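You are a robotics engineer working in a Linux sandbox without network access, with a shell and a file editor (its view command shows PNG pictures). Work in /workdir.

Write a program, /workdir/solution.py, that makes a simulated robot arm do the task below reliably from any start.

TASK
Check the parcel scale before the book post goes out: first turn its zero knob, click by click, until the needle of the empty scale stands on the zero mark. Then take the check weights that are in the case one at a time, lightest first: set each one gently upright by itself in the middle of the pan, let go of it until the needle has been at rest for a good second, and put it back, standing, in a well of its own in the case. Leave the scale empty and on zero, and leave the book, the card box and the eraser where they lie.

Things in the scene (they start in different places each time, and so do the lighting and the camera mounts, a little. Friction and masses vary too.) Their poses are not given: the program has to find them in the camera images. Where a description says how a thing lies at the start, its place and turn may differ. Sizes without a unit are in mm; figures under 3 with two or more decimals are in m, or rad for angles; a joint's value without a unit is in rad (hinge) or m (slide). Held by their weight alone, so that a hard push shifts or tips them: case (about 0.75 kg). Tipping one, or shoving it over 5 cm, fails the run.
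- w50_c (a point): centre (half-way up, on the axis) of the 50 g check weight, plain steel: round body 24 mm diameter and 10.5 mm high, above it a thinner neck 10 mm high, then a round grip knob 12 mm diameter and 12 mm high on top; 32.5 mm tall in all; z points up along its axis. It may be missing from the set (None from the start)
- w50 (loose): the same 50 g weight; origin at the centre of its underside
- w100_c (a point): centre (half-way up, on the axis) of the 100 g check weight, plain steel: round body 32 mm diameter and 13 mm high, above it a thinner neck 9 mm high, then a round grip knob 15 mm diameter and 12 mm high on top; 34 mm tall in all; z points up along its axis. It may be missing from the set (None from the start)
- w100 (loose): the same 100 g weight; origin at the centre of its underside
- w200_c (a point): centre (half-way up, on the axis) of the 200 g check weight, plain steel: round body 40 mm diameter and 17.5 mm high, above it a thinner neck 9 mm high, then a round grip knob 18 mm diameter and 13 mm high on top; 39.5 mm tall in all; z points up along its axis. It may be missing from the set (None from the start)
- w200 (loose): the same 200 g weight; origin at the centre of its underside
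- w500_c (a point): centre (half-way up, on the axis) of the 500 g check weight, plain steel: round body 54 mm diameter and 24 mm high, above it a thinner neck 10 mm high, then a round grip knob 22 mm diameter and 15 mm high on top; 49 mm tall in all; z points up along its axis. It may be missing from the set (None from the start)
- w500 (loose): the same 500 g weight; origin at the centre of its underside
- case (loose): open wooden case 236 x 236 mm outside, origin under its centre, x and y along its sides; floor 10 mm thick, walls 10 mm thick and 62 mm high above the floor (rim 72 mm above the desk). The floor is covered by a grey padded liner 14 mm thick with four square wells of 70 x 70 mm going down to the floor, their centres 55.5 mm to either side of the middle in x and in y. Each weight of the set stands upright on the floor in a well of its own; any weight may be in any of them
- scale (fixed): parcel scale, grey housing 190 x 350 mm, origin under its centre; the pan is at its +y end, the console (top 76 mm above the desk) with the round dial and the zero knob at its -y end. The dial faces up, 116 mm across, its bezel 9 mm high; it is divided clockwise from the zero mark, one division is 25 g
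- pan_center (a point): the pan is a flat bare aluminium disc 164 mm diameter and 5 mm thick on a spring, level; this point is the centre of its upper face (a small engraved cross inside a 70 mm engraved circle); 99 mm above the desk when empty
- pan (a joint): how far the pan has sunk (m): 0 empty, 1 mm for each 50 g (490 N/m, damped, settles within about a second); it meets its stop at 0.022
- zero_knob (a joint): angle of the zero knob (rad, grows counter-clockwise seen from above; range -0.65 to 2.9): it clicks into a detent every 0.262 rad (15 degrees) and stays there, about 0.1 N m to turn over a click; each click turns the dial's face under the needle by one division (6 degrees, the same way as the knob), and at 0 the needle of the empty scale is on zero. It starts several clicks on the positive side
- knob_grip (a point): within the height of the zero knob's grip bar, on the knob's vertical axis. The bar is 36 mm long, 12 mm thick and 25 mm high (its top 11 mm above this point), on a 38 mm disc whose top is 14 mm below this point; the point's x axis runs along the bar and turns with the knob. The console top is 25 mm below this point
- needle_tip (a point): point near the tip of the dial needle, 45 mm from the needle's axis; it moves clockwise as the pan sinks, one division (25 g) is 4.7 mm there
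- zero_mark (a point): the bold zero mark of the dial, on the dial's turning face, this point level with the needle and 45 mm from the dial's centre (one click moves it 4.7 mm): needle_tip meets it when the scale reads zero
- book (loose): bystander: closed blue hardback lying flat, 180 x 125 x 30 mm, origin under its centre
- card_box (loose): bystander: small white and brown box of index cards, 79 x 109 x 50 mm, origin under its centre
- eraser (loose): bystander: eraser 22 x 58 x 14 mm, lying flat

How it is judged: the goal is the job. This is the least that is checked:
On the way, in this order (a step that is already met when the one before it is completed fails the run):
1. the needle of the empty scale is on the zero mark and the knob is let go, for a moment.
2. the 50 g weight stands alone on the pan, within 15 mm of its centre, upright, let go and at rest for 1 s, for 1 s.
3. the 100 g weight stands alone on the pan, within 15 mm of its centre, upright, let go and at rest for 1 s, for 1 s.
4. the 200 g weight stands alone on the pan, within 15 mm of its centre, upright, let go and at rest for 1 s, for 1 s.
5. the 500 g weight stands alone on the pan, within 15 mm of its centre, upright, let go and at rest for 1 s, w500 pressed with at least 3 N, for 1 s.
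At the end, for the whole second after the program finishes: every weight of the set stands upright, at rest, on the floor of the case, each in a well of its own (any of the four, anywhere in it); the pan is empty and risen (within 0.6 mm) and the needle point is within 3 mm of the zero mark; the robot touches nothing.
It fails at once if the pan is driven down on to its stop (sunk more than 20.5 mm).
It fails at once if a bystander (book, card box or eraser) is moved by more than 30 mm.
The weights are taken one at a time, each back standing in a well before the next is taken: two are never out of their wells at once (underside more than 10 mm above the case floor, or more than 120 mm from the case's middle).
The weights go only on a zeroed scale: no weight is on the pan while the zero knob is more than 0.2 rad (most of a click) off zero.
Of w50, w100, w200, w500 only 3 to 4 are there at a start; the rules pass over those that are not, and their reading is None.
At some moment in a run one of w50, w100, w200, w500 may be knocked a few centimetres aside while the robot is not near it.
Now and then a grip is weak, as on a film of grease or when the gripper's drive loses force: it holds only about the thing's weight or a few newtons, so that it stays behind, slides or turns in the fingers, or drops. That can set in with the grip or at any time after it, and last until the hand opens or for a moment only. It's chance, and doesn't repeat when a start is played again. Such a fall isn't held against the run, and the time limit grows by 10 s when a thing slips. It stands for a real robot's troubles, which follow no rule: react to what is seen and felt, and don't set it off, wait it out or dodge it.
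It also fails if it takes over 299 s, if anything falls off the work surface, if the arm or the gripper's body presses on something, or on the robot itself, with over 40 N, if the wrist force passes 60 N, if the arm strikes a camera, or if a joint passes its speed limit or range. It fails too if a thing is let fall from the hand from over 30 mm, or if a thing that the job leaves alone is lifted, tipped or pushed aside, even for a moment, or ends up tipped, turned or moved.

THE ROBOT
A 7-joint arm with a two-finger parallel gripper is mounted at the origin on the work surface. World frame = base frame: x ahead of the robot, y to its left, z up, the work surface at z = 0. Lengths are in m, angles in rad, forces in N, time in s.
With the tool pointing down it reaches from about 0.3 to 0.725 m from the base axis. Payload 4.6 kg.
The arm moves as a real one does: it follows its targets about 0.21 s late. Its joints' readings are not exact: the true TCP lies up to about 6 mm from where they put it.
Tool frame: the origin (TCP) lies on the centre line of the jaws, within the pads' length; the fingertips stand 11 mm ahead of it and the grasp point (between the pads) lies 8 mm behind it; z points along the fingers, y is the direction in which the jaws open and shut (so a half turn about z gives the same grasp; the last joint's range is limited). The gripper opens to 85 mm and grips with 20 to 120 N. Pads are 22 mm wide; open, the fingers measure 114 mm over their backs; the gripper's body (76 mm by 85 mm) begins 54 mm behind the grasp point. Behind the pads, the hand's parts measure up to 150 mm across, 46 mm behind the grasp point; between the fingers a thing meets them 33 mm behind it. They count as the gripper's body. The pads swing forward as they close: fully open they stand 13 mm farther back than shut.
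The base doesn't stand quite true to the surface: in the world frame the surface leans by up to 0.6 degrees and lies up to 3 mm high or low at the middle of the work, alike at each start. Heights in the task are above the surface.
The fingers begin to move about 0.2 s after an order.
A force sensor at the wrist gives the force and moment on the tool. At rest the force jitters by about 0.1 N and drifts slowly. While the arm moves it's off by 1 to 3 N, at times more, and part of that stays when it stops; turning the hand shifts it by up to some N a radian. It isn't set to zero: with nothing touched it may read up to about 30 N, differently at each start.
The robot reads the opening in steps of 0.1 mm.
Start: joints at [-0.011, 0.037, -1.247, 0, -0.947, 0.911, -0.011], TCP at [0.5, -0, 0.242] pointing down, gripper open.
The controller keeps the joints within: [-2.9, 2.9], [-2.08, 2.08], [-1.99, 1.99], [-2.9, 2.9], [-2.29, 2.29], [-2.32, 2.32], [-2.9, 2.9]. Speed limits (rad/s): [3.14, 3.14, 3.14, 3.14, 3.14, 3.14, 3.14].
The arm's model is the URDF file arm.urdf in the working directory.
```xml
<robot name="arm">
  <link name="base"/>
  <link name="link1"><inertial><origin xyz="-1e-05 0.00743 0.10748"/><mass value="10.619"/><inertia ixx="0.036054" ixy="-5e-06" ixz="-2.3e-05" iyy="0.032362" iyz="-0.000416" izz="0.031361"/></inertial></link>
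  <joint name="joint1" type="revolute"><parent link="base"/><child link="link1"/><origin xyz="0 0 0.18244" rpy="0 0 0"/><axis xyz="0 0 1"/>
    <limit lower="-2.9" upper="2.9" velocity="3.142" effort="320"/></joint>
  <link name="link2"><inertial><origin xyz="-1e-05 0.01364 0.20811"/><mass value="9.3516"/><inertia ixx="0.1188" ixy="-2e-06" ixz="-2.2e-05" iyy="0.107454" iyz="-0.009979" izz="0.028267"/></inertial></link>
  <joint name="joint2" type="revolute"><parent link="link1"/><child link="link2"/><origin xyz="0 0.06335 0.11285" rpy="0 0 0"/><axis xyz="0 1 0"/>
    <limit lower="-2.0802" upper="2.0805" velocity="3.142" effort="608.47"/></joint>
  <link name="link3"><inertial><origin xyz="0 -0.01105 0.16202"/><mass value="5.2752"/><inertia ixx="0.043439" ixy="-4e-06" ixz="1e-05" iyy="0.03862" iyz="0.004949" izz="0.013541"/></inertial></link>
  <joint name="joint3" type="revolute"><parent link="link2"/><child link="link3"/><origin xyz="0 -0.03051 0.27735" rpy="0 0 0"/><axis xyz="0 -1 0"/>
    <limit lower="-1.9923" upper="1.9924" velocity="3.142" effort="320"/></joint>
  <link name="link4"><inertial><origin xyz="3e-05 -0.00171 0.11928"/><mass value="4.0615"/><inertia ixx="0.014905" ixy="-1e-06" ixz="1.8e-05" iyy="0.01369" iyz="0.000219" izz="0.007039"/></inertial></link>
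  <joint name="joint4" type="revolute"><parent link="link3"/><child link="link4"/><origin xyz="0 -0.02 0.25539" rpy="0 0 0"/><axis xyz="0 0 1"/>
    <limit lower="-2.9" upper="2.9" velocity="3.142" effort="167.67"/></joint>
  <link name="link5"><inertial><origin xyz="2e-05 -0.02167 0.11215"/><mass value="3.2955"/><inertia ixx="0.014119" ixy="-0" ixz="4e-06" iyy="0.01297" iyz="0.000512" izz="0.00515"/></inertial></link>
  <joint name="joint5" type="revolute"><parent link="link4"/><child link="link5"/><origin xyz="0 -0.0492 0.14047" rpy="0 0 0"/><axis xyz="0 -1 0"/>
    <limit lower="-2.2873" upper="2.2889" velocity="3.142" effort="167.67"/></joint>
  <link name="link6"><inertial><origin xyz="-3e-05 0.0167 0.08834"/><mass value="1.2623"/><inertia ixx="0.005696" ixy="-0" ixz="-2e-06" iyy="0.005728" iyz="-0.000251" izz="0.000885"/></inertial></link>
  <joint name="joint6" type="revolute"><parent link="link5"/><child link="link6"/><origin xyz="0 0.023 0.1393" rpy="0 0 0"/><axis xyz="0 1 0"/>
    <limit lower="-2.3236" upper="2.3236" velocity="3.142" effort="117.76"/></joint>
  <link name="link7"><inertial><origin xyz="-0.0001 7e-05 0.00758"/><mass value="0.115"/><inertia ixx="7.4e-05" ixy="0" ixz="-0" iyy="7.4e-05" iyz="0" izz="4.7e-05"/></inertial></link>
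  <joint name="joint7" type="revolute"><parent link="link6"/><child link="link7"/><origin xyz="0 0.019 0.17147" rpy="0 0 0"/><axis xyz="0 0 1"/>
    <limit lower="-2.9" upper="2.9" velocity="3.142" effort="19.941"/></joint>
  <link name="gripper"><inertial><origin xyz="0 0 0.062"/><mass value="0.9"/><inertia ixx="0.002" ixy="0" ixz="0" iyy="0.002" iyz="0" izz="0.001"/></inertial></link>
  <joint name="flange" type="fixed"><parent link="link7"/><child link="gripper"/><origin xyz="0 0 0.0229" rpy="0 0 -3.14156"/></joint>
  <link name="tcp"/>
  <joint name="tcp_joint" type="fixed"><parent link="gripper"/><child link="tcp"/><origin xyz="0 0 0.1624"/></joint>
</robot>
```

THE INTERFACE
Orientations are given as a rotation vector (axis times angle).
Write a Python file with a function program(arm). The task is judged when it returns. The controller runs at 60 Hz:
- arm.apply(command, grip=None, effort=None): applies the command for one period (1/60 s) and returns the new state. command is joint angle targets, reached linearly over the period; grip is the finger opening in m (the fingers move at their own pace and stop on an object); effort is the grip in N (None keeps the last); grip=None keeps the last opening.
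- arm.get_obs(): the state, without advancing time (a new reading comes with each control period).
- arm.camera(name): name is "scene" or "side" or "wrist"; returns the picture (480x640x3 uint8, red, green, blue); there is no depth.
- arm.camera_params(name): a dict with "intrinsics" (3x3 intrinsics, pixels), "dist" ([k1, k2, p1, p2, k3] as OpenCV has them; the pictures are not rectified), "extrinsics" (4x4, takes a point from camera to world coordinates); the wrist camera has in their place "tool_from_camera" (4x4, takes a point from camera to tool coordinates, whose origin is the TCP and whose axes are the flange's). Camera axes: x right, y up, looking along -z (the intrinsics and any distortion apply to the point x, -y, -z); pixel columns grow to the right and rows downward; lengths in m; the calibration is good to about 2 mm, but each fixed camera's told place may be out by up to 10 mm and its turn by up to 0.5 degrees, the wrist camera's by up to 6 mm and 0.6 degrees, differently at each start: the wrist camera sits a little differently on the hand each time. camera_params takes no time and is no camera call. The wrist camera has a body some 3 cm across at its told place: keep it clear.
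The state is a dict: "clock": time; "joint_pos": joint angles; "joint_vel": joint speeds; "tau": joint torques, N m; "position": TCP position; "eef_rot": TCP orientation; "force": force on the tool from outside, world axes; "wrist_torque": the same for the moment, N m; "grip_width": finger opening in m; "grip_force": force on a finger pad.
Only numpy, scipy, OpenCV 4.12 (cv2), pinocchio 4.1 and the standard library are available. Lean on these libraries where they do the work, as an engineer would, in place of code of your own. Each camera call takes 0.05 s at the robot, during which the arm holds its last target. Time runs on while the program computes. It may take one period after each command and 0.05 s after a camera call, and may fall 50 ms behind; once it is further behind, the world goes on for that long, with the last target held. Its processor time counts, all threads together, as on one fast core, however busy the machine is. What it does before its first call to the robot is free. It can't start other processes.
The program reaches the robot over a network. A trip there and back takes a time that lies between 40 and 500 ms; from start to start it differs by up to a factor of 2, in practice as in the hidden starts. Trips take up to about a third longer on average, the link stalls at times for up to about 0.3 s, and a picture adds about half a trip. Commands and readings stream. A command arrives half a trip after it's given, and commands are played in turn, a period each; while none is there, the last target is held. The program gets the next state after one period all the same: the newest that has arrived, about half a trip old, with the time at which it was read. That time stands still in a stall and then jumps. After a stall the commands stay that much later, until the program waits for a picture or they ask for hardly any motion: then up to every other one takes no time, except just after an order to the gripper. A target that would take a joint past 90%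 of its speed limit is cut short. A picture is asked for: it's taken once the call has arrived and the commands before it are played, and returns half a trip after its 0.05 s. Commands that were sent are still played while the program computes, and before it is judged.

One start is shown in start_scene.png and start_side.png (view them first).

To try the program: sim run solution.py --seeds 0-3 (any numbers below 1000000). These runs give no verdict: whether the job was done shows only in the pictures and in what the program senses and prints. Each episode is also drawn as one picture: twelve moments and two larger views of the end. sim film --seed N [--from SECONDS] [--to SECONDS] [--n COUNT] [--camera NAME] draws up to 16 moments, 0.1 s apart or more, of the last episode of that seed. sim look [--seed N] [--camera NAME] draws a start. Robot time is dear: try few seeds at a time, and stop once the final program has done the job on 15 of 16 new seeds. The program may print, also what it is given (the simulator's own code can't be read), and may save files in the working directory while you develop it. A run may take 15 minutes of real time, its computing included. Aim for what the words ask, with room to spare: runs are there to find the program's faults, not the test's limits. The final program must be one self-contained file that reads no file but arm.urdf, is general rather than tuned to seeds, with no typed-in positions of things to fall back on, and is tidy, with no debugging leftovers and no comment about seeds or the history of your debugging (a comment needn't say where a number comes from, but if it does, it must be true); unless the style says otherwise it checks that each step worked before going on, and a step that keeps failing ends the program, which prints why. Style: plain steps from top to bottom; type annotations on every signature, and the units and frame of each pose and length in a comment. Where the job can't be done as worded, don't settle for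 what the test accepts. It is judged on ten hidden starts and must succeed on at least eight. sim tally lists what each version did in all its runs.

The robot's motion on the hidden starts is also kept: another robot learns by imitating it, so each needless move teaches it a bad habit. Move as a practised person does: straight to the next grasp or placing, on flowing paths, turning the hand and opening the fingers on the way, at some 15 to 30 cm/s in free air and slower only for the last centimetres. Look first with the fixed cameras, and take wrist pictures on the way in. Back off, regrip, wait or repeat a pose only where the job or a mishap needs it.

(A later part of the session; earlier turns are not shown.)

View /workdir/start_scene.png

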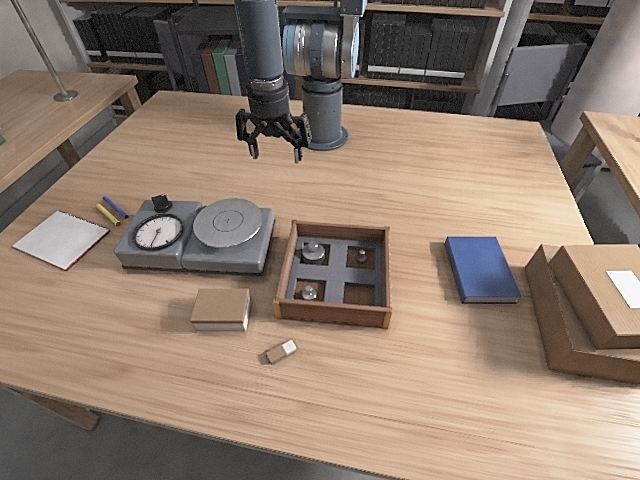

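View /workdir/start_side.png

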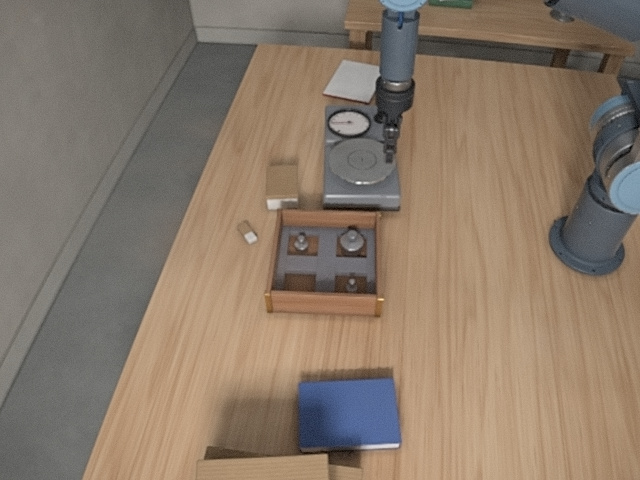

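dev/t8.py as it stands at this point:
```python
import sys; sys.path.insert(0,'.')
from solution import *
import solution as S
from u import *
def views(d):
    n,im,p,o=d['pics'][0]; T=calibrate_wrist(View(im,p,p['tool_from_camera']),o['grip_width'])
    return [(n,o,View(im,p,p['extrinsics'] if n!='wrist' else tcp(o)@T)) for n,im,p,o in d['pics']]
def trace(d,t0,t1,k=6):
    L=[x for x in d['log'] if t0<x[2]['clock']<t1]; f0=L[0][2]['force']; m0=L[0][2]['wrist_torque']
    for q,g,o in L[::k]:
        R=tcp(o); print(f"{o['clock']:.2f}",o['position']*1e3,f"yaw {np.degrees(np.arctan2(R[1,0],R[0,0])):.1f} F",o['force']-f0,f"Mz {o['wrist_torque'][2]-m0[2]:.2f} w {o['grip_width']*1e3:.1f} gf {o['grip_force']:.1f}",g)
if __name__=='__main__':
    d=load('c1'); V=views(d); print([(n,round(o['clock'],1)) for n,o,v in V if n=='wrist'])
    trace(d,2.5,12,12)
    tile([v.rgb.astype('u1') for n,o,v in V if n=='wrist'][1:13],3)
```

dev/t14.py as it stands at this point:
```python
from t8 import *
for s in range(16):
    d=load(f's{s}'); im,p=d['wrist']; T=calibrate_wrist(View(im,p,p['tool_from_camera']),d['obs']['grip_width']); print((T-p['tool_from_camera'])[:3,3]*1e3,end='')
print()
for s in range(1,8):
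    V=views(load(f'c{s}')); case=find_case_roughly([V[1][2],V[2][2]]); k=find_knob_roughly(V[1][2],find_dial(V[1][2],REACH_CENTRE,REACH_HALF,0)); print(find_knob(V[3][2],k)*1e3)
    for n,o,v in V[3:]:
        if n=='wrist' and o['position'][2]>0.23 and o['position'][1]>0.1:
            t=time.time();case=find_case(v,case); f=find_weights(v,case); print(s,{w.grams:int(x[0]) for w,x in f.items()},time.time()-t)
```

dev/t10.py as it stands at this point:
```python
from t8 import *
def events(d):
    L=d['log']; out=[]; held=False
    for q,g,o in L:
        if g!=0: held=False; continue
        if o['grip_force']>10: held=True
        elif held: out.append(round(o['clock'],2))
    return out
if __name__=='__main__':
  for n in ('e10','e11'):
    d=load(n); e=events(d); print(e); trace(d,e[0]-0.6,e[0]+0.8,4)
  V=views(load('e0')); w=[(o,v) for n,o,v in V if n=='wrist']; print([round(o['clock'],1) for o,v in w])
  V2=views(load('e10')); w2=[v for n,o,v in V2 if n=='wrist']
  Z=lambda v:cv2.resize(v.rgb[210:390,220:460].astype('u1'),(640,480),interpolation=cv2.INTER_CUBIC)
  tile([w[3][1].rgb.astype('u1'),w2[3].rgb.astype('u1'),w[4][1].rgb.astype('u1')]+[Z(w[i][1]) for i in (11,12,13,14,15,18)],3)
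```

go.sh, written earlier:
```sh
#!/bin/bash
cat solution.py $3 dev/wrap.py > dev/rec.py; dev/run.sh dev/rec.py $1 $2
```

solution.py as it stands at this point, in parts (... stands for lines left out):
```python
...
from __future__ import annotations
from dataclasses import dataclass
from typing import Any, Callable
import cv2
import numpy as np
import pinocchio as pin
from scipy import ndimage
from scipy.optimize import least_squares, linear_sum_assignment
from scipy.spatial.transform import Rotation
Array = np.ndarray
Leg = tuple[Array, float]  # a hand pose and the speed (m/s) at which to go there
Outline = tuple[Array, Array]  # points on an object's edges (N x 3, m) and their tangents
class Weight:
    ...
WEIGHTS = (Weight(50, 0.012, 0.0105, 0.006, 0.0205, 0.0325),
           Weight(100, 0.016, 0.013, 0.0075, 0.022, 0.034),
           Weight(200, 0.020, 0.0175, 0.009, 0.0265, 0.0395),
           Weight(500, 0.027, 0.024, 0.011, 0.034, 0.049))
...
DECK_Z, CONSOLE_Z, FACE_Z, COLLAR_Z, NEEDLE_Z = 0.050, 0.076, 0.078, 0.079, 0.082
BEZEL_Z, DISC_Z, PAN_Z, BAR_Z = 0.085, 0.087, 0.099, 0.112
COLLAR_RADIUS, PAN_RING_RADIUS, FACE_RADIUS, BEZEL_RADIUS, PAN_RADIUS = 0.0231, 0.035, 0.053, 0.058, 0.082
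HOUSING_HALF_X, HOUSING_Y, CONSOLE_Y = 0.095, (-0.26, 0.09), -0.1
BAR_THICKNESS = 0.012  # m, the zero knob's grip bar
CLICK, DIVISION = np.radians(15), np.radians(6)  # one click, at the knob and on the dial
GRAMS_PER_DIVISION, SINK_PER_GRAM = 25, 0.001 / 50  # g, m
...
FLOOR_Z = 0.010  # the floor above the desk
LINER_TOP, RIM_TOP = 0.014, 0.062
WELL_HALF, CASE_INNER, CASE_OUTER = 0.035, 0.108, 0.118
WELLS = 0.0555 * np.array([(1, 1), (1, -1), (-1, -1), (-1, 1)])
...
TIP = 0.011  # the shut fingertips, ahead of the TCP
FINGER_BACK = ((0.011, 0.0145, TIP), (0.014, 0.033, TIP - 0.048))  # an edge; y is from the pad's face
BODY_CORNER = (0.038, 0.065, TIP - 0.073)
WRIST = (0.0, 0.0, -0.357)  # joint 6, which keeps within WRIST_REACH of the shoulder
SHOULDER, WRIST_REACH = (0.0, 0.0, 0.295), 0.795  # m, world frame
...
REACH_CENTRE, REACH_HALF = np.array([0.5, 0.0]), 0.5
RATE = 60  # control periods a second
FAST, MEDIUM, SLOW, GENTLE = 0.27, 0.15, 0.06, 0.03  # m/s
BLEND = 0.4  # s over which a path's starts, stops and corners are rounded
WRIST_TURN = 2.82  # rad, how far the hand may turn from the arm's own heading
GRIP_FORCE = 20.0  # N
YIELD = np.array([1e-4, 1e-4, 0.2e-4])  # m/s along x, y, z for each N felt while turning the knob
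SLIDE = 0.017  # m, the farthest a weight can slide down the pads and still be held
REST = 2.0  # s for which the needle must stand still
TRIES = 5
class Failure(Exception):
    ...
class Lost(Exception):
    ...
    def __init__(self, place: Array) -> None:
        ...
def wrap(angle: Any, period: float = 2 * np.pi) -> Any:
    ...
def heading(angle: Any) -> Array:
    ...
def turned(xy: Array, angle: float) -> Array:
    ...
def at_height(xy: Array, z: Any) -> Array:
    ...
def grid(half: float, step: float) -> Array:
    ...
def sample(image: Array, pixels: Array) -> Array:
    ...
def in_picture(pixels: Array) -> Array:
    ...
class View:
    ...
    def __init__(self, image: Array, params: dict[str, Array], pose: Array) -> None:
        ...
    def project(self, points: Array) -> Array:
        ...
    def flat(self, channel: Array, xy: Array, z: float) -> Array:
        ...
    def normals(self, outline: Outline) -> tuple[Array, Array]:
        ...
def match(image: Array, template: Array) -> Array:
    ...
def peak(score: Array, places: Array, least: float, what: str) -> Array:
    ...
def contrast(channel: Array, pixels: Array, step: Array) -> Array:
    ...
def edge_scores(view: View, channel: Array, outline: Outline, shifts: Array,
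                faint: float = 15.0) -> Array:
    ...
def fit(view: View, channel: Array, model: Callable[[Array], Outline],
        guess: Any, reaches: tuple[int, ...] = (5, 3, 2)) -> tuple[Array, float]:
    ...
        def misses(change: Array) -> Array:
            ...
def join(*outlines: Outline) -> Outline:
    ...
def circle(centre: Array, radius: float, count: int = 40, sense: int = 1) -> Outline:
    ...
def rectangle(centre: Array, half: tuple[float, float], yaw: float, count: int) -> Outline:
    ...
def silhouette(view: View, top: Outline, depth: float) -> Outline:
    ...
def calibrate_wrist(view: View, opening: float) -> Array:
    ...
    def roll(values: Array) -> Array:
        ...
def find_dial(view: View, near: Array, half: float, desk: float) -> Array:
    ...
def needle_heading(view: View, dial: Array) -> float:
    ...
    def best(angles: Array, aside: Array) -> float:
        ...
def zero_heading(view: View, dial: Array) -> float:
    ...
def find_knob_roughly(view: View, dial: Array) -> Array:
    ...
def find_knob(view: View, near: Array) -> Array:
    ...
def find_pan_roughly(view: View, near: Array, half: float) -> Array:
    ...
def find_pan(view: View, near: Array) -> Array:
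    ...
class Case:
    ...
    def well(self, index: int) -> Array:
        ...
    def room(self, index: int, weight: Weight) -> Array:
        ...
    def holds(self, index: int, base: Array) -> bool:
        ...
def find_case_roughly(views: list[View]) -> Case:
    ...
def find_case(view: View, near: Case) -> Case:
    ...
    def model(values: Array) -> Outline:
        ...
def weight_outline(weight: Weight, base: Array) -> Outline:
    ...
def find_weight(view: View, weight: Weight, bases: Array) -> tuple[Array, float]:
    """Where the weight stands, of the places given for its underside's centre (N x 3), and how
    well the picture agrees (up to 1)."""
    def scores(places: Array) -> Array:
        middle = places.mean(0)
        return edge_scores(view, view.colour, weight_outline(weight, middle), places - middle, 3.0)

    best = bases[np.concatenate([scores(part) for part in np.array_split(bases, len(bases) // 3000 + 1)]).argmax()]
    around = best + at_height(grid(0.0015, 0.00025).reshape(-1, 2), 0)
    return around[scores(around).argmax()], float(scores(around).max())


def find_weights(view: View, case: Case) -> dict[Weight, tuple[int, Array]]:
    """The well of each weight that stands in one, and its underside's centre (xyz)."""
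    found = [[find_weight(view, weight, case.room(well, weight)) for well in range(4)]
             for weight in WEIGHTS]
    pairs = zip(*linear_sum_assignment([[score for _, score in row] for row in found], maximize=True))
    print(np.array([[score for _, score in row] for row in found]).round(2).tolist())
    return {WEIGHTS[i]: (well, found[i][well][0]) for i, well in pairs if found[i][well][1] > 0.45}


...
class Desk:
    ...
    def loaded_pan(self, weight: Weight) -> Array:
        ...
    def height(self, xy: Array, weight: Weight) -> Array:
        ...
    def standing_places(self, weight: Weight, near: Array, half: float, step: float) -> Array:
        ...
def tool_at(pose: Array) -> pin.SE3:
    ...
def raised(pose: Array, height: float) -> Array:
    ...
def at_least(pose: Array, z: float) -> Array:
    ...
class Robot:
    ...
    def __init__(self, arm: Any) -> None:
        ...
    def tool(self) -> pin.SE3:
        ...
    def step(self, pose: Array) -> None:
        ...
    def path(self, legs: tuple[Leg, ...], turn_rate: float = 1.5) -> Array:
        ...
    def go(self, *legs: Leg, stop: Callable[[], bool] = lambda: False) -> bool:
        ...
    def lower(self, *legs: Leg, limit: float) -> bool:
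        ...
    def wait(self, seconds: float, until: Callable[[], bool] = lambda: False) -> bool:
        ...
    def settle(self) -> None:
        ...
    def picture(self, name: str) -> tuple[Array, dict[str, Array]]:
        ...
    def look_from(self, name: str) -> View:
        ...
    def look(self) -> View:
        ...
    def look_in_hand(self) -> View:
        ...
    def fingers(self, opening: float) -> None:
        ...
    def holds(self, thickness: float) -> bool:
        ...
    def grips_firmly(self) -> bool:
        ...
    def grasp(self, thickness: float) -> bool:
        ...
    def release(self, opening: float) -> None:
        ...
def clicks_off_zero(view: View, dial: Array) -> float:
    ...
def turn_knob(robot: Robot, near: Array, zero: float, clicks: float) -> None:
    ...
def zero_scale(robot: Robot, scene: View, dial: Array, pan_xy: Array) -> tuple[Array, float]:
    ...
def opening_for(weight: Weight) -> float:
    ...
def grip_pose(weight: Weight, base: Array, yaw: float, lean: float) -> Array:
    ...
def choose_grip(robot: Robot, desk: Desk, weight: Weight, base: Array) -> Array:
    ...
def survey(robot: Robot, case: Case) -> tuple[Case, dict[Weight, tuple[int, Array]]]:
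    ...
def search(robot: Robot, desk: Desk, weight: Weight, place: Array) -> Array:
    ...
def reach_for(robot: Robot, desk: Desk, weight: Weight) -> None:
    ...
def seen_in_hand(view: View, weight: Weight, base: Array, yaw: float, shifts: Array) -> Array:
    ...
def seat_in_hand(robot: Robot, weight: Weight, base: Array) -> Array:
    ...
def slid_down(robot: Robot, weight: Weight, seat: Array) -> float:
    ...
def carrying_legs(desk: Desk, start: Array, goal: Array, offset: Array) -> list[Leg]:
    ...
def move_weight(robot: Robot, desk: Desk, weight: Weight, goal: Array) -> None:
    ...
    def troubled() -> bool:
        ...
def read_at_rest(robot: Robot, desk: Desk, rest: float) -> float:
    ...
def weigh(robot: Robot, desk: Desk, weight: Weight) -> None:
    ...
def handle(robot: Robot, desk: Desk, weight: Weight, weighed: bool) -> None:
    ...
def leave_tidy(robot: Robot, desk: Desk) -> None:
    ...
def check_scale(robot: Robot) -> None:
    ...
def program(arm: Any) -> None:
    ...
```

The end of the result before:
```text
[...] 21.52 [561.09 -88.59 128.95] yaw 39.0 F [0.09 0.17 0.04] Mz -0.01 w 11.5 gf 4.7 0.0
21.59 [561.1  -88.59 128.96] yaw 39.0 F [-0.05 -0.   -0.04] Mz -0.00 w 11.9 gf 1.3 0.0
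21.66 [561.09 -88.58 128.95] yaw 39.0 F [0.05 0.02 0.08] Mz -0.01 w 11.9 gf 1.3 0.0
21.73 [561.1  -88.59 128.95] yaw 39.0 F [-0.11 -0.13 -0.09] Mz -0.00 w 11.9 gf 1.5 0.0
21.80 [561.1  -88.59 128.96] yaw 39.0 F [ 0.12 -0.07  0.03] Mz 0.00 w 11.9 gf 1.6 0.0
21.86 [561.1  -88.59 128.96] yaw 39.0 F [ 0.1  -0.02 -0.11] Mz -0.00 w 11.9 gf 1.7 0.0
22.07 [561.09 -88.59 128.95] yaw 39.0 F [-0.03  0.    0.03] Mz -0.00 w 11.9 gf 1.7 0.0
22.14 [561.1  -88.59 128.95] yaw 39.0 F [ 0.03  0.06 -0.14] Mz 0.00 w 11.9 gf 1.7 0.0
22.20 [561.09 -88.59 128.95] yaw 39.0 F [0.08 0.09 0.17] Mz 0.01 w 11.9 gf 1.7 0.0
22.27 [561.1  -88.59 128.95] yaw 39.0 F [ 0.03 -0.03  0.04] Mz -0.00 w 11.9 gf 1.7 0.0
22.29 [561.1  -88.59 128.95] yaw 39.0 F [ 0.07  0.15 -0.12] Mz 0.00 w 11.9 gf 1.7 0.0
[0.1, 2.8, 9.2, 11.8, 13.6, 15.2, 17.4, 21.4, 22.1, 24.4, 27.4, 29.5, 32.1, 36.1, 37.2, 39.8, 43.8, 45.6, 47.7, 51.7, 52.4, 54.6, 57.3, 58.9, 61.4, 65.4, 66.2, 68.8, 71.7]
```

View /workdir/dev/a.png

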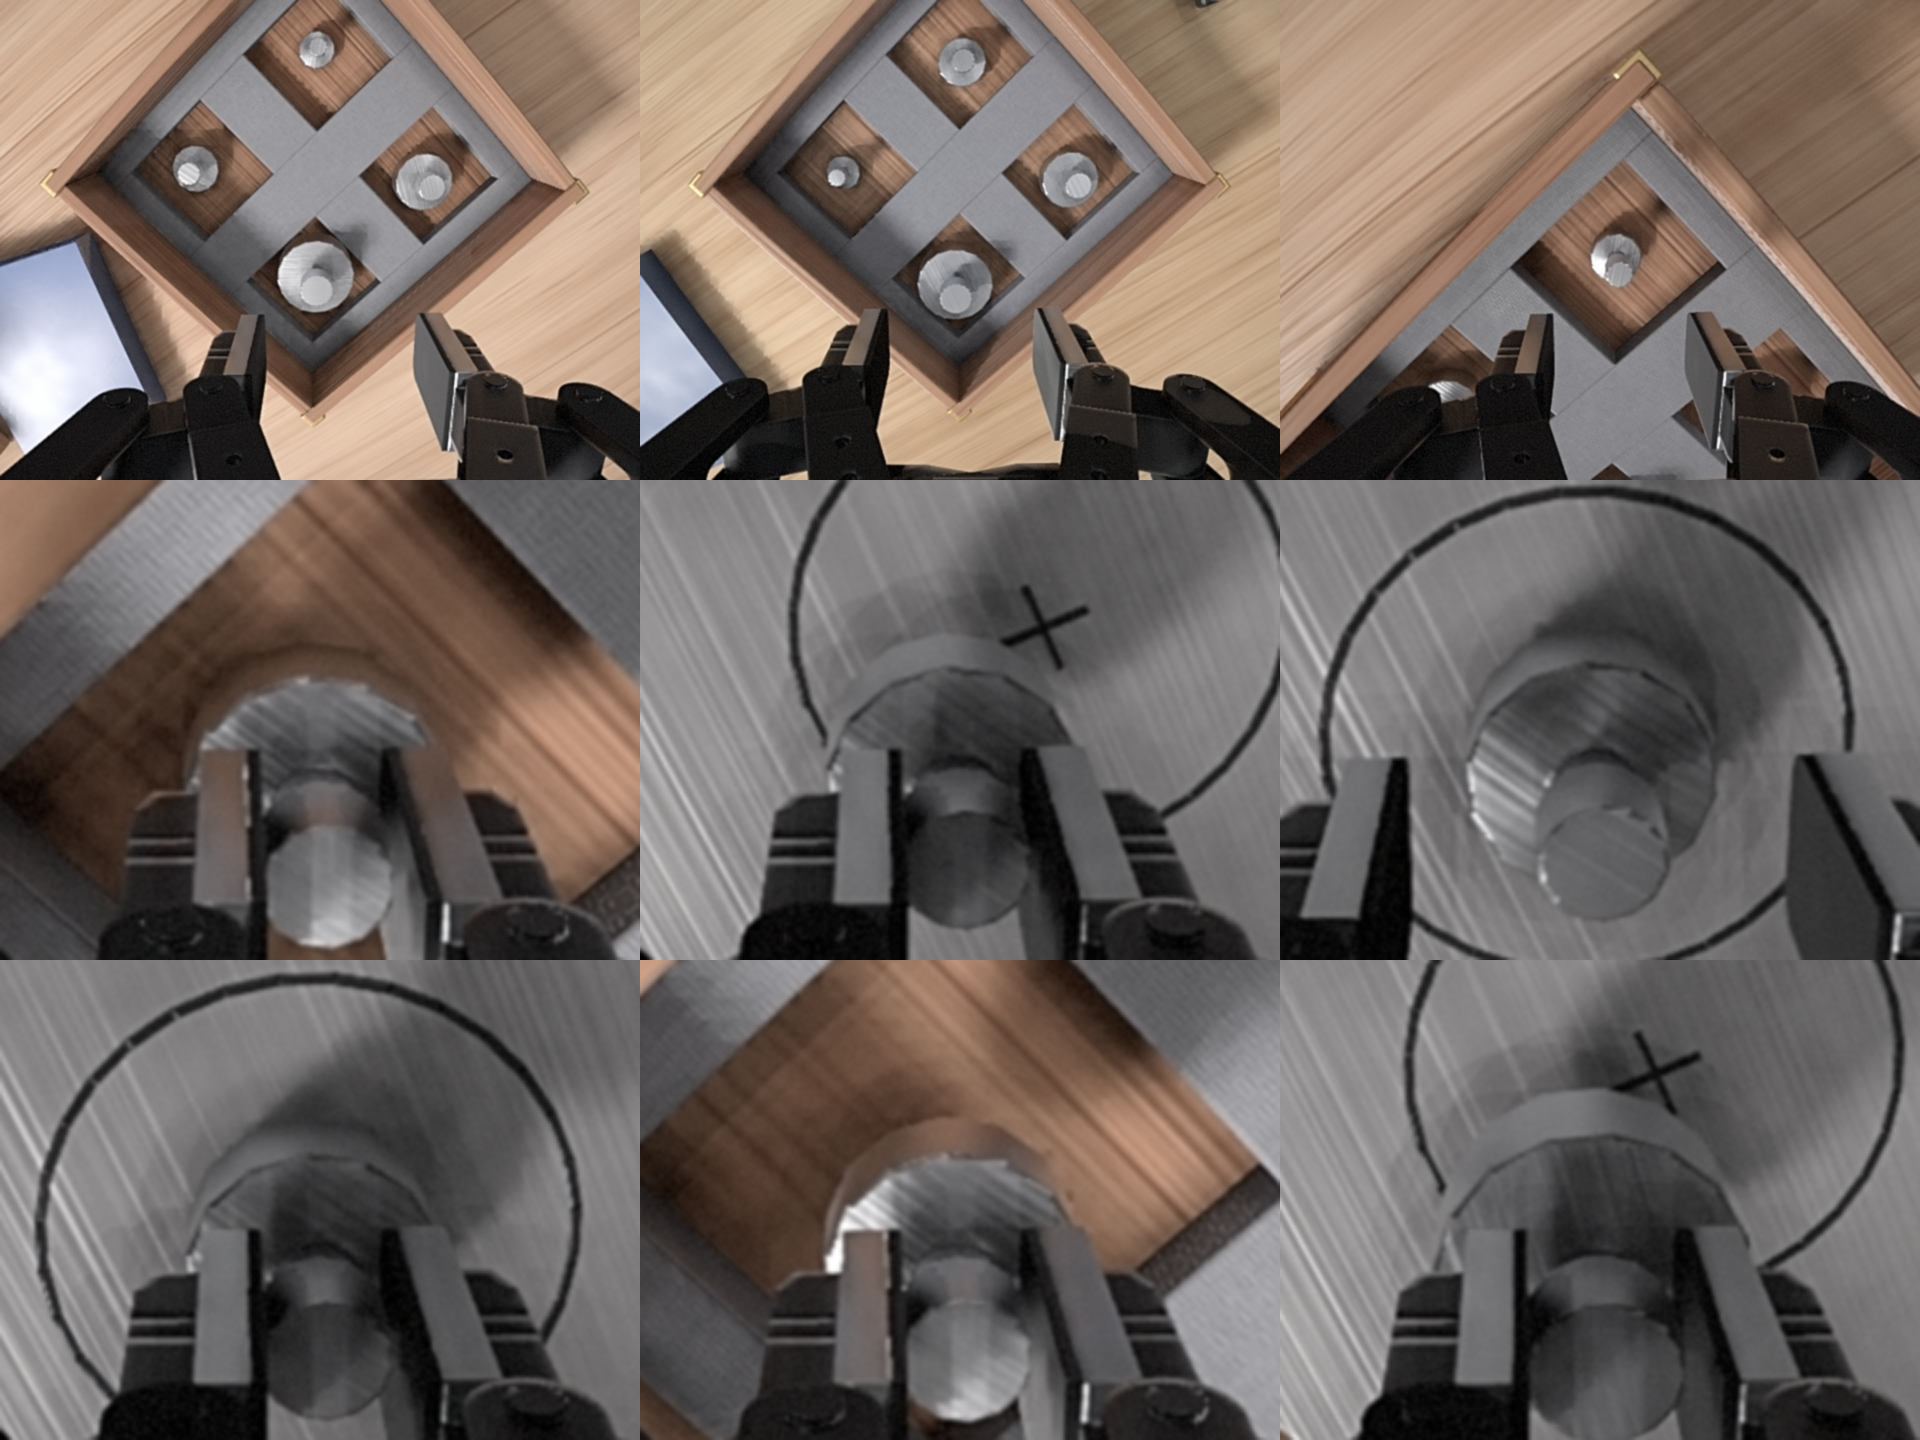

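```bash
cd /workdir; python3 - <<'E'
s=open('solution.py').read()
s=s.replace('''        return edge_scores(view, view.colour, weight_outline(weight, middle), places - middle, 3.0)
''','''        rim = circle(middle + (0, 0, weight.body_top), weight.body_radius, 24, -1)
        on_wood = np.maximum(edge_scores(view, view.warmth, rim, places - middle), 0)
        shape = edge_scores(view, view.colour, weight_outline(weight, middle), places - middle, 3.0)
        return shape + 0.5 * on_wood
''').replace('''well the picture agrees (up to 1)."""
    def scores''','''well the picture agrees: about 0.4 for steel on aluminium and 1 for steel on wood."""
    def scores''').replace("found[i][well][1] > 0.45","found[i][well][1] > 0.58")
open('solution.py','w').write(s)
E
cat > dev/t14.py <<'E'
from t8 import *
import io,contextlib
for f in 'c1 c2 c3 c4 c6 c7 e0 e10 e11 e14'.split():
    V=views(load(f)); case=find_case_roughly([V[1][2],V[2][2]])
    for n,o,v in V[3:]:
        if n=='wrist' and o['position'][2]>0.23 and o['position'][1]>0.1:
            case=find_case(v,case); f=find_weights(v,case)
E
python3 dev/t14.py
cat > dev/hook2.py <<'E'

_S=dict(n=None,rng=np.random.default_rng(),grips=0,t=0)
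def _hook(s,grip):
    if not s.log: return grip
    o=s.log[-1][2]
    if grip is not None and grip>0: _S['n']=None; return grip
    if _S['n'] is None:
        if s.g==0 and o['grip_force']>10 and o['position'][1]>-0.2:
            _S['grips']+=1; _S['n']=0; _S['w']=o['grip_width']
            _S['t']=int(_S['rng'].uniform(0.45,1.7)*60) if _S['grips']%3==1 else 10**6
        return grip
    _S['n']+=1
    if _S['n']==_S['t']: print('DROP',round(o['clock'],1)); return _S['w']+0.0035
    if _S['n']==_S['t']+10: return 0.0
    return grip
E
dev/go.sh 12,13,15,16 f dev/hook2.py | grep -v -E "slide|  grip|reads"
```

```text
[[0.52, 0.5, 0.88, 0.45], [0.31, 1.02, 0.48, 0.47], [0.36, 0.47, 0.33, 0.99], [1.04, 0.32, 0.32, 0.36]]
[[0.58, 0.51, 0.92, 0.42], [0.38, 1.07, 0.43, 0.44], [0.33, 0.46, 0.3, 1.0], [1.06, 0.31, 0.35, 0.39]]
[[0.37, 0.48, 0.44, 1.05], [0.44, 0.95, 0.4, 0.41], [1.05, 0.39, 0.41, 0.29], [0.37, 0.26, 0.92, 0.33]]
[[0.38, 0.49, 0.44, 1.03], [0.45, 0.98, 0.4, 0.42], [1.04, 0.43, 0.38, 0.29], [0.36, 0.3, 0.94, 0.33]]
[[0.45, 0.49, 0.83, 0.41], [0.29, 0.97, 0.39, 0.46], [0.39, 0.42, 0.31, 1.06], [0.93, 0.29, 0.25, 0.36]]
[[0.44, 0.48, 0.84, 0.4], [0.31, 0.99, 0.37, 0.47], [0.4, 0.41, 0.28, 1.08], [1.04, 0.33, 0.35, 0.33]]
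[[1.06, 0.46, 0.18, 0.54], [0.48, 0.46, 0.22, 1.09], [0.37, 0.95, 0.19, 0.45], [0.3, 0.32, 0.23, 0.29]]
[[1.04, 0.41, 0.18, 0.48], [0.41, 0.46, 0.19, 1.07], [0.32, 0.89, 0.22, 0.48], [0.28, 0.3, 0.21, 0.26]]
[[0.33, 0.92, 0.21, 0.41], [0.42, 0.49, 0.28, 0.39], [0.98, 0.26, 0.28, 0.34], [0.41, 0.39, 0.29, 0.83]]
[[0.35, 0.86, 0.2, 0.42], [0.47, 0.29, 0.28, 0.37], [0.95, 0.24, 0.26, 0.38], [0.38, 0.27, 0.3, 0.92]]
[[0.23, 0.48, 0.36, 0.44], [0.22, 0.95, 0.49, 0.35], [0.21, 0.38, 1.03, 0.41], [0.21, 0.32, 0.39, 0.94]]
[[0.21, 0.48, 0.35, 0.46], [0.2, 0.97, 0.47, 0.35], [0.23, 0.41, 1.01, 0.39], [0.22, 0.33, 0.35, 0.96]]
[[0.5, 0.77, 0.39, 0.44], [1.1, 0.4, 0.5, 0.36], [0.43, 0.27, 0.99, 0.38], [0.32, 0.29, 0.35, 1.04]]
[[0.55, 0.76, 0.39, 0.45], [1.11, 0.33, 0.49, 0.4], [0.47, 0.21, 1.0, 0.4], [0.28, 0.27, 0.35, 0.99]]
[[1.03, 0.44, 0.45, 0.49], [0.4, 0.79, 0.58, 0.34], [0.25, 0.35, 1.01, 0.37], [0.31, 0.28, 0.36, 0.96]]
[[1.06, 0.43, 0.42, 0.47], [0.43, 0.79, 0.58, 0.37], [0.32, 0.39, 1.01, 0.38], [0.42, 0.25, 0.33, 0.96]]
[[0.22, 0.91, 0.47, 0.48], [0.18, 0.44, 0.99, 0.38], [0.18, 0.29, 0.45, 0.39], [0.19, 0.35, 0.34, 0.88]]
[[0.21, 0.87, 0.45, 0.52], [0.18, 0.38, 1.0, 0.38], [0.2, 0.26, 0.48, 0.4], [0.19, 0.35, 0.35, 1.01]]
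[[0.22, 0.9, 0.36, 0.43], [0.23, 0.47, 0.43, 0.96], [0.23, 0.28, 0.98, 0.45], [0.2, 0.37, 0.38, 0.3]]
[[0.19, 0.93, 0.31, 0.41], [0.22, 0.43, 0.44, 0.97], [0.22, 0.25, 0.71, 0.38], [0.17, 0.37, 0.18, 0.3]]
seed 12: ran (36.69 s, 1.31 s of it while the program computed)
  peaks (forces smoothed over 0.04 s; joint_speed as a share of its limit): {'wrist_N': 13.81, 'joint_speed': 0.6}
  printed:
    Turning the zero knob by 8.0 clicks
    give [-0.9  0.4  0.6  0.   0. ] [-1.4  7.7  7.4] [ 0.5252 -0.2851  0.0823]
    off 0.05 [ 0.6145 -0.1025  0.1026]
    [[0.93, 0.22, 0.46, 0.43], [0.44, 0.26, 0.44, 0.49], [0.31, 0.34, 0.43, 1.04], [0.33, 0.22, 1.04, 0.35]]
    50 [0.6462 0.2467 0.011 ] [-0. -1.] 0.9
    The grip on the 50 g weight is weak: setting it back
    The grip on the 50 g weight is weak: setting it back
    DROP 27.4
    The 50 g weight has gone astray: searching for it
      search [0.64  0.169] [0.655 0.129 0.011] 0.38
      search [0.599 0.049] [0.657 0.13  0.011] 0.34
      search [0.583 0.201] [0.661 0.182 0.025] 0.27
      search [ 0.615 -0.103] [ 0.53  -0.005  0.001] 0.28
    Stopped: the 50 g weight is not to be seen standing anywhere
seed 13: ran (54.31 s, 3.88 s of it while the program computed)
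  peaks (forces smoothed over 0.04 s; joint_speed as a share of its limit): {'wrist_N': 20.38, 'joint_speed': 0.59}
  printed:
    Turning the zero knob by 8.0 clicks
    give [-0.4  0.1  0.5  0.   0. ] [-2.3 -2.9  4.7] [ 0.5227 -0.263   0.0827]
    off 0.13 [ 0.6058 -0.0795  0.1017]
    [[0.35, 0.41, 0.4, 1.0], [0.43, 0.35, 1.0, 0.31], [0.87, 0.36, 0.45, 0.28], [0.3, 0.93, 0.33, 0.4]]
    50 [0.4145 0.3303 0.0105] [1.5 7. ] 0.8
    DROP 16.3
    The 50 g weight has gone astray: searching for it
      search [0.448 0.264] [0.412 0.305 0.01 ] 0.45
      search [0.527 0.088] [0.49  0.136 0.024] 0.25
      search [0.448 0.255] [0.413 0.304 0.01 ] 0.48
    50 [0.4102 0.3044 0.01  ] [  5.  -18.9] 0.3
    The 50 g weight has gone astray: searching for it
      search [0.41  0.304] [0.411 0.306 0.01 ] 0.34
      search [0.527 0.087] [0.49  0.136 0.024] 0.24
      search [0.448 0.254] [0.412 0.305 0.01 ] 0.47
    50 [0.4102 0.3041 0.0099] [  5.  -19.1] 0.28
    The 50 g weight has gone astray: searching for it
      search [0.41  0.304] [0.411 0.306 0.01 ] 0.32
      search [0.527 0.087] [0.49  0.136 0.024] 0.24
      search [0.448 0.254] [0.412 0.304 0.01 ] 0.47
    50 [0.4103 0.3042 0.0099] [  5.  -19.1] 0.3
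    The 50 g weight has gone astray: searching for it
      search [0.41  0.304] [0.411 0.306 0.01 ] 0.32
      search [0.527 0.087] [0.516 0.2   0.01 ] 0.24
      search [0.448 0.254] [0.412 0.305 0.01 ] 0.48
    50 [0.4102 0.3041 0.0099] [  5.  -19.1] 0.28
    The 50 g weight has gone astray: searching for it
      search [0.41  0.304] [0.411 0.306 0.01 ] 0.33
      search [0.527 0.087] [0.516 0.2   0.01 ] 0.24
      search [0.448 0.254] [0.416 0.343 0.01 ] 0.42
      search [ 0.606 -0.079] [0.539 0.005 0.053] 0.23
    Stopped: the 50 g weight is not to be seen standing anywhere
seed 15: ran (24.31 s, 1.34 s of it while the program computed)
  peaks (forces smoothed over 0.04 s; joint_speed as a share of its limit): {'wrist_N': 19.59, 'joint_speed': 0.52}
  printed:
    Turning the zero knob by 5.0 clicks
    give [-0.4  0.6  0.5  0.   0. ] [0.5 5.5 5.2] [ 0.5033 -0.2585  0.0832]
    off 0.05 [ 0.6028 -0.0816  0.1028]
    [[0.5, 0.88, 0.39, 0.51], [1.03, 0.42, 0.46, 0.38], [0.4, 0.28, 0.98, 0.38], [0.37, 0.39, 0.35, 0.96]]
    50 [0.4926 0.1758 0.0109] [-1.7 -3.6] 0.87
    DROP 15.4
    The 50 g weight has gone astray: searching for it
      search [ 0.576 -0.018] [0.542 0.011 0.054] 0.31
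      search [0.524 0.079] [ 0.537 -0.014  0.054] 0.3
      search [0.445 0.24 ] [0.511 0.268 0.011] 0.27
      search [ 0.603 -0.082] [0.526 0.032 0.001] 0.3
    Stopped: the 50 g weight is not to be seen standing anywhere
seed 16: ran (24.9 s, 1.34 s of it while the program computed)
  peaks (forces smoothed over 0.04 s; joint_speed as a share of its limit): {'wrist_N': 20.27, 'joint_speed': 0.6}
  printed:
    Turning the zero knob by 7.0 clicks
    give [-0.8 -0.1  0.5  0.   0. ] [-2.2 -1.6  5.1] [ 0.5105 -0.2871  0.0837]
    off -0.02 [ 0.5853 -0.1003  0.1015]
    [[0.91, 0.29, 0.43, 0.36], [0.44, 0.29, 0.96, 0.45], [0.33, 0.4, 0.45, 1.01], [0.36, 0.87, 0.34, 0.37]]
    50 [0.6251 0.3032 0.0114] [ 5.1 -2.2] 0.8
    DROP 16.4
    The 50 g weight has gone astray: searching for it
      search [0.597 0.008] [0.579 0.012 0.001] 0.35
      search [0.581 0.069] [0.579 0.014 0.001] 0.37
      search [0.577 0.238] [0.556 0.303 0.025] 0.25
      search [ 0.585 -0.1  ] [ 0.68  -0.012  0.001] 0.3
    Stopped: the 50 g weight is not to be seen standing anywhere
seed 12 drawn, picture: /workdir/pics/film_45_12.png
seed 13 drawn, picture: /workdir/pics/film_45_13.png
seed 15 drawn, picture: /workdir/pics/film_45_15.png
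seed 16 drawn, picture: /workdir/pics/film_45_16.png
4 run
```

```bash
cd /workdir; cat > dev/t15.py <<'E'
from t8 import *
W=[]
for f in sys.argv[1:]:
    d=load(f); w=[im for n,im,p,o in d['pics'] if n=='wrist' and o['position'][2]>0.23 and o['grip_width']>0.07 and o['clock']>5]; W+=w[:3]
tile(W,3)
E
python3 dev/t15.py f12 f13 f15 f16
```

View /workdir/dev/a.png

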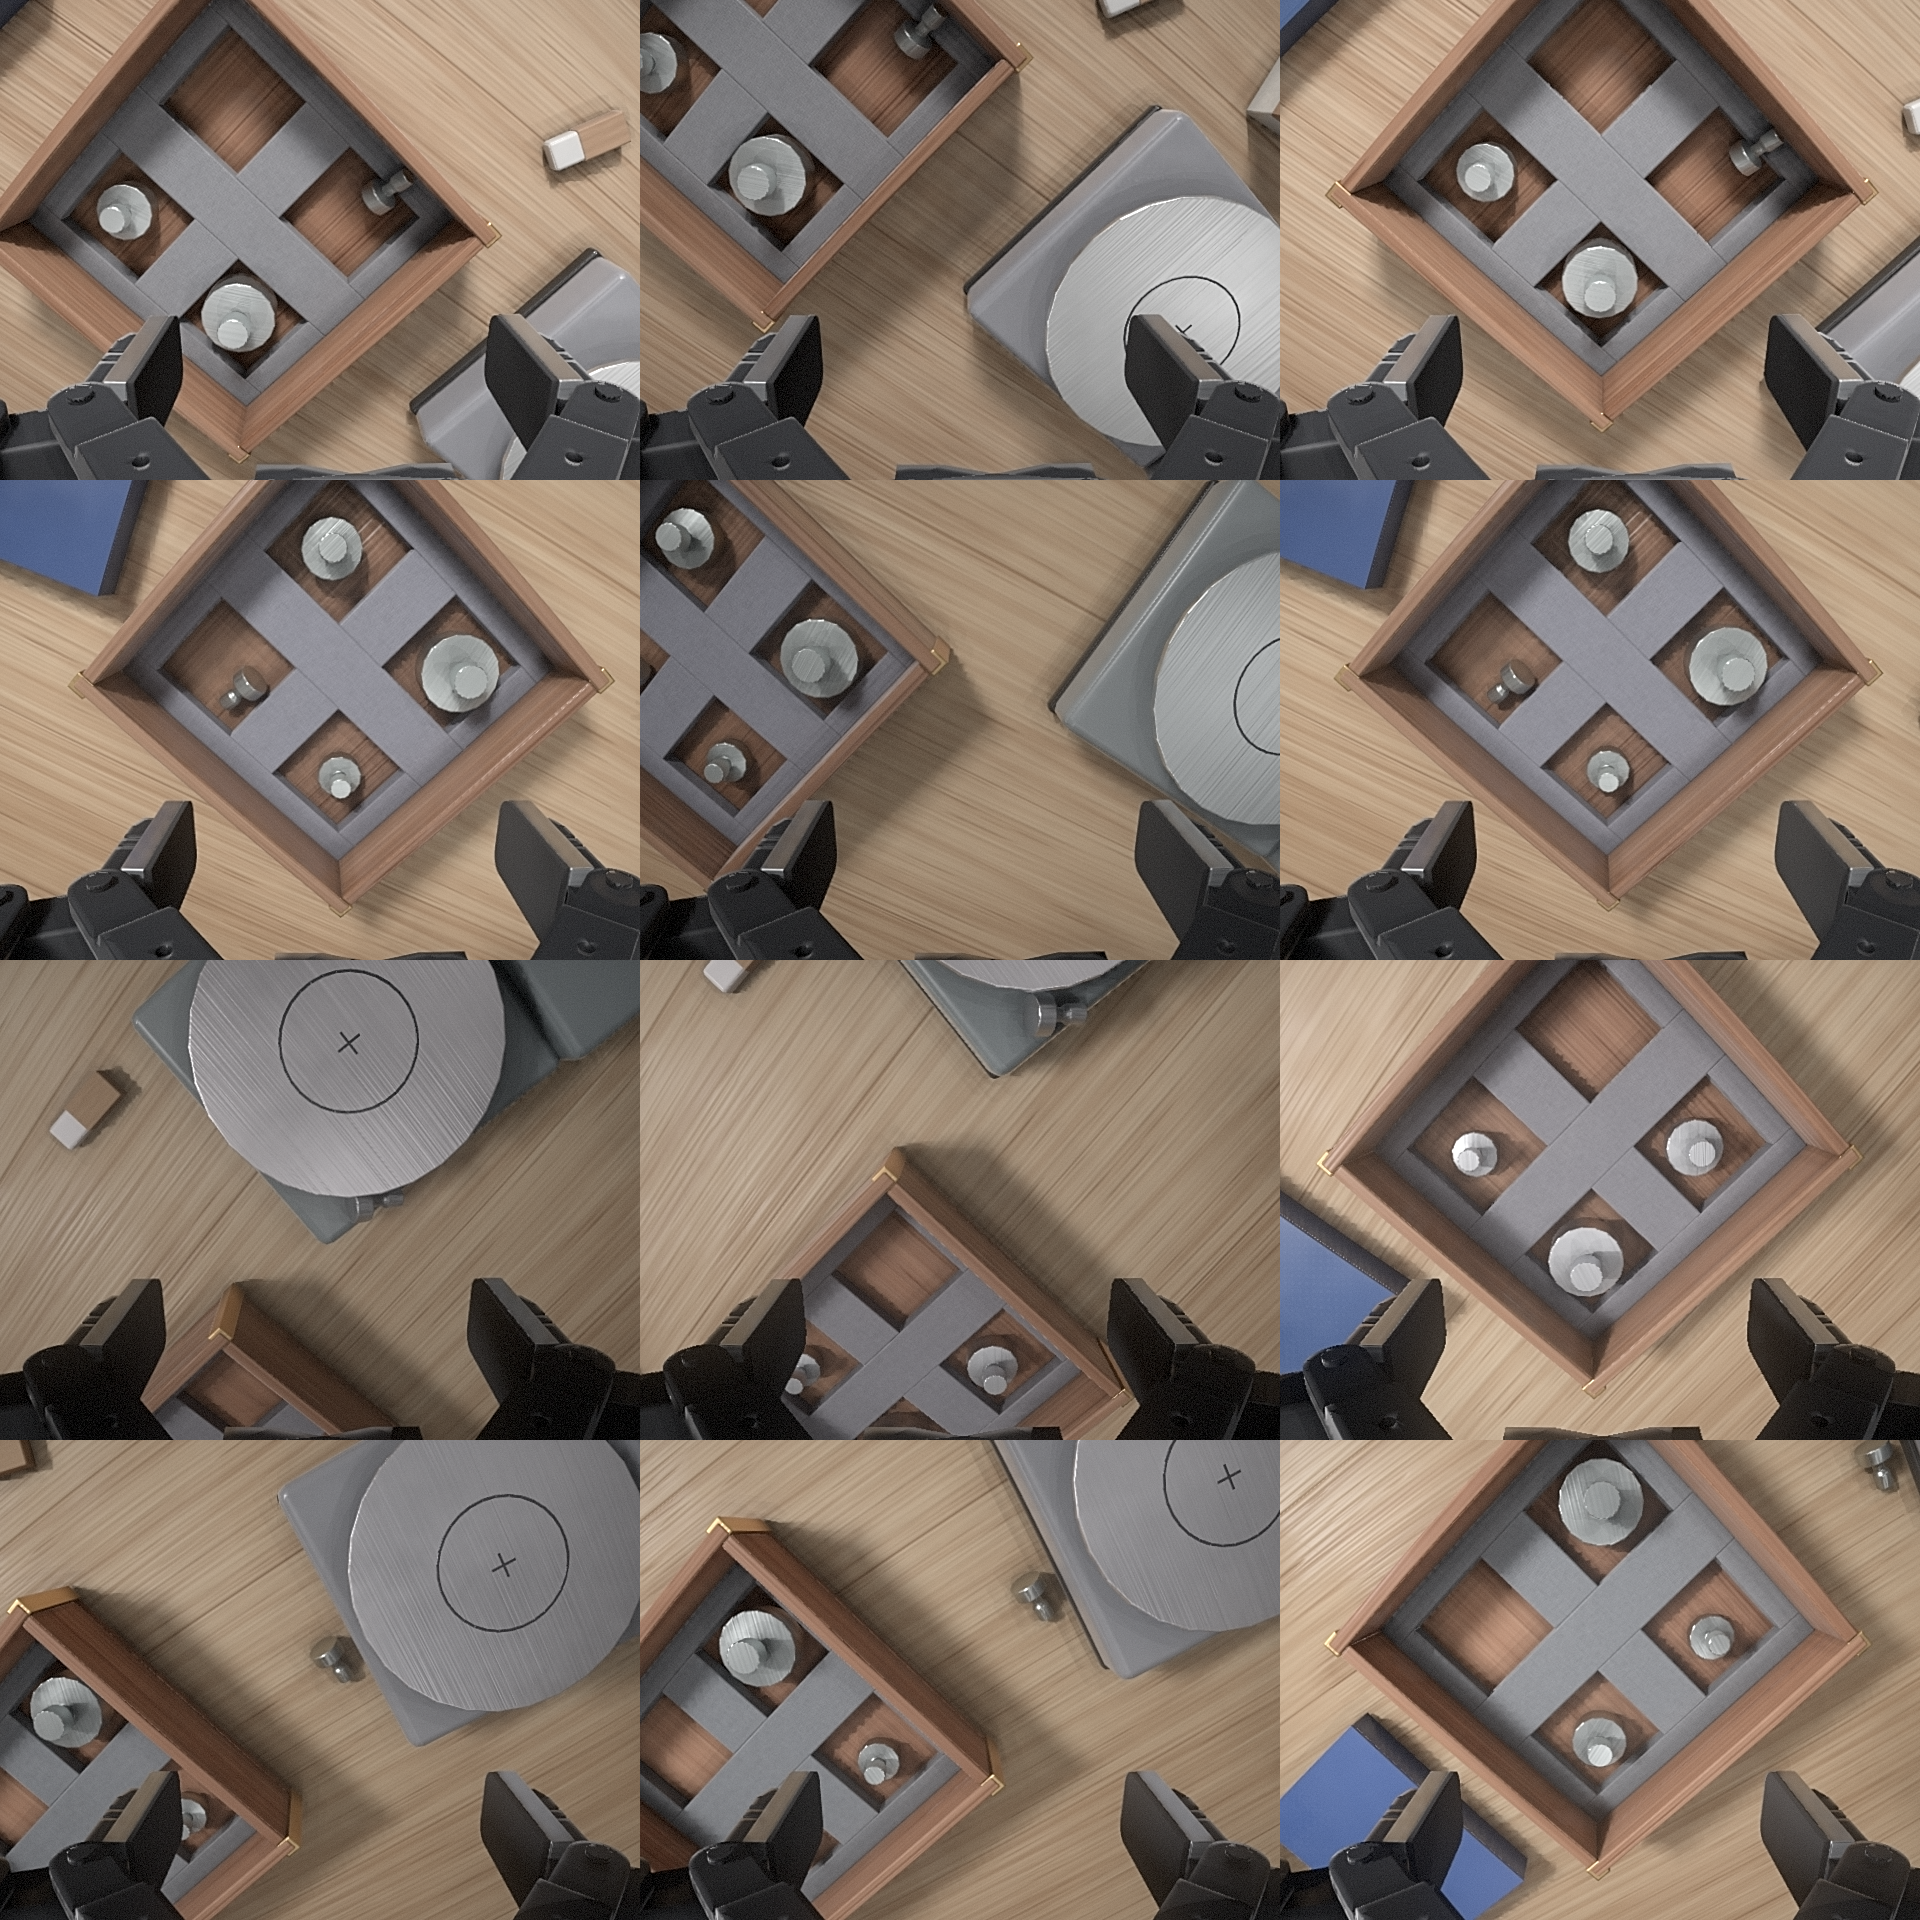

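```bash
cd /workdir; dev/go.sh 17-24 g > dev/g.txt; grep -v -E "slide|  grip|reads|\[\[|give|Turning|^    [0-9]+ \[|drawn|printed" dev/g.txt; grep slide dev/g.txt | sed 's/.*\]//' | awk '$1>2'; cat > dev/t16.py <<'E'
from t10 import *
for f in sys.argv[1:]:
    d=load(f); e=np.array(events(d)); L=d['log']
    t=np.array([o['clock'] for q,g,o in L]); gf=np.array([o['grip_force'] for q,g,o in L]); on=t[1:][(gf[1:]>10)&(gf[:-1]<=10)]
    if len(e):
        for grp in np.split(e,np.where(np.diff(e)>0.4)[0]+1): print(f,'weak',grp[0],grp[-1],'grip#',(on<grp[0]).sum(),'after',round(grp[0]-on[on<grp[0]][-1],2),'gf',np.median(gf[(t>=grp[0])&(t<=grp[-1])]).round(1))
    F=np.array([o['force'] for q,g,o in L]); m=t>on[0]+5; dF=np.linalg.norm(F-ndimage.median_filter(F,(121,1)),axis=1)*m; i=dF.argmax(); print(f,'peak',round(dF[i],1),round(t[i],1),L[i][2]['position']*1e3)
E
python3 dev/t16.py e0 e10 e11 e14 g{17..24}
```

```text
seed 17: ran (70.04 s, 1.21 s of it while the program computed)
  peaks (forces smoothed over 0.04 s; joint_speed as a share of its limit): {'wrist_N': 20.73, 'joint_speed': 0.49}
    off 0.11 [ 0.6001 -0.1139  0.1015]
    Done: the scale is empty and on zero, and the weights are back in the case
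seed 18: ran (68.28 s, 1.12 s of it while the program computed)
  peaks (forces smoothed over 0.04 s; joint_speed as a share of its limit): {'wrist_N': 21.65, 'joint_speed': 0.62}
    off 0.01 [ 0.5811 -0.0867  0.1017]
    Done: the scale is empty and on zero, and the weights are back in the case
seed 19: ran (59.16 s, 1.02 s of it while the program computed)
  peaks (forces smoothed over 0.04 s; joint_speed as a share of its limit): {'wrist_N': 19.31, 'joint_speed': 0.62}
    off -0.03 [ 0.5974 -0.1077  0.1022]
    Done: the scale is empty and on zero, and the weights are back in the case
seed 20: ran (75.45 s, 1.4 s of it while the program computed)
  peaks (forces smoothed over 0.04 s; joint_speed as a share of its limit): {'wrist_N': 13.67, 'joint_speed': 0.6}
    off -0.05 [ 0.5632 -0.0981  0.1021]
    The grip on the 200 g weight is weak: setting it back
    The 200 g weight has gone astray: searching for it
      search [ 0.562 -0.082] [ 0.566 -0.082  0.098] 0.51
    Done: the scale is empty and on zero, and the weights are back in the case
seed 21: ran (68.82 s, 1.22 s of it while the program computed)
  peaks (forces smoothed over 0.04 s; joint_speed as a share of its limit): {'wrist_N': 23.14, 'joint_speed': 0.54}
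    off -0.04 [ 0.5502 -0.0957  0.1006]
    Done: the scale is empty and on zero, and the weights are back in the case
seed 22: ran (69.57 s, 1.07 s of it while the program computed)
  peaks (forces smoothed over 0.04 s; joint_speed as a share of its limit): {'wrist_N': 20.88, 'joint_speed': 0.61}
    off 0.12 [ 0.5644 -0.1117  0.1016]
    Done: the scale is empty and on zero, and the weights are back in the case
seed 23: ran (60.96 s, 1.62 s of it while the program computed)
  peaks (forces smoothed over 0.04 s; joint_speed as a share of its limit): {'wrist_N': 21.98, 'joint_speed': 0.61}
    off -0.05 [ 0.5979 -0.0834  0.1014]
    The 200 g weight has gone astray: searching for it
      search [ 0.588 -0.068] [ 0.587 -0.064  0.097] 0.4
      search [0.526 0.095] [0.509 0.198 0.012] 0.31
      search [0.454 0.274] [0.507 0.206 0.012] 0.3
      search [ 0.598 -0.083] [ 0.587 -0.064  0.097] 0.43
    Stopped: the 200 g weight is not to be seen standing anywhere
seed 24: ran (55.47 s, 0.81 s of it while the program computed)
  peaks (forces smoothed over 0.04 s; joint_speed as a share of its limit): {'wrist_N': 17.73, 'joint_speed': 0.61}
    off -0.01 [ 0.5677 -0.1008  0.1022]
    Done: the scale is empty and on zero, and the weights are back in the case
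8 run
 3.8 0.62 0.4 0.58
 2.3 0.33 0.29 0.32
 10.5 0.32 0.28 0.32
e0 peak 18.1 25.6 [591.89 192.52  42.29]
e10 weak 21.49 22.36 grip# 3 after 0.27 gf 3.1
e10 peak 14.6 56.6 [465.34 240.44  54.43]
e11 weak 21.52 22.41 grip# 3 after 0.25 gf 1.7
e11 peak 16.4 42.9 [564.91 325.12  55.36]
e14 peak 10.9 41.0 [571.6  189.87  48.44]
g17 peak 15.4 54.8 [423.24 307.05  54.53]
g18 peak 15.1 53.7 [576.05 289.4   53.6 ]
g19 peak 16.4 44.8 [377.   205.26  54.53]
g20 weak 48.72 49.58 grip# 7 after 0.24 gf 4.3
g20 weak 51.36 51.48 grip# 8 after 0.68 gf 4.8
g20 peak 14.2 61.7 [558.96 150.58  54.06]
g21 peak 16.5 54.0 [525.49 295.83  55.43]
g22 peak 16.3 56.2 [535.02 168.67  56.03]
g23 weak 51.88 51.88 grip# 7 after 0.86 gf nan
g23 peak 12.7 44.4 [402.35 218.92  47.6 ]
g24 peak 13.5 42.2 [556.49 148.4   55.76]
numpy/_core/fromnumeric.py:3860: RuntimeWarning: Mean of empty slice.
  return _methods._mean(a, axis=axis, dtype=dtype,
numpy/_core/_methods.py:144: RuntimeWarning: invalid value encountered in scalar divide
  ret = ret.dtype.type(ret / rcount)
```

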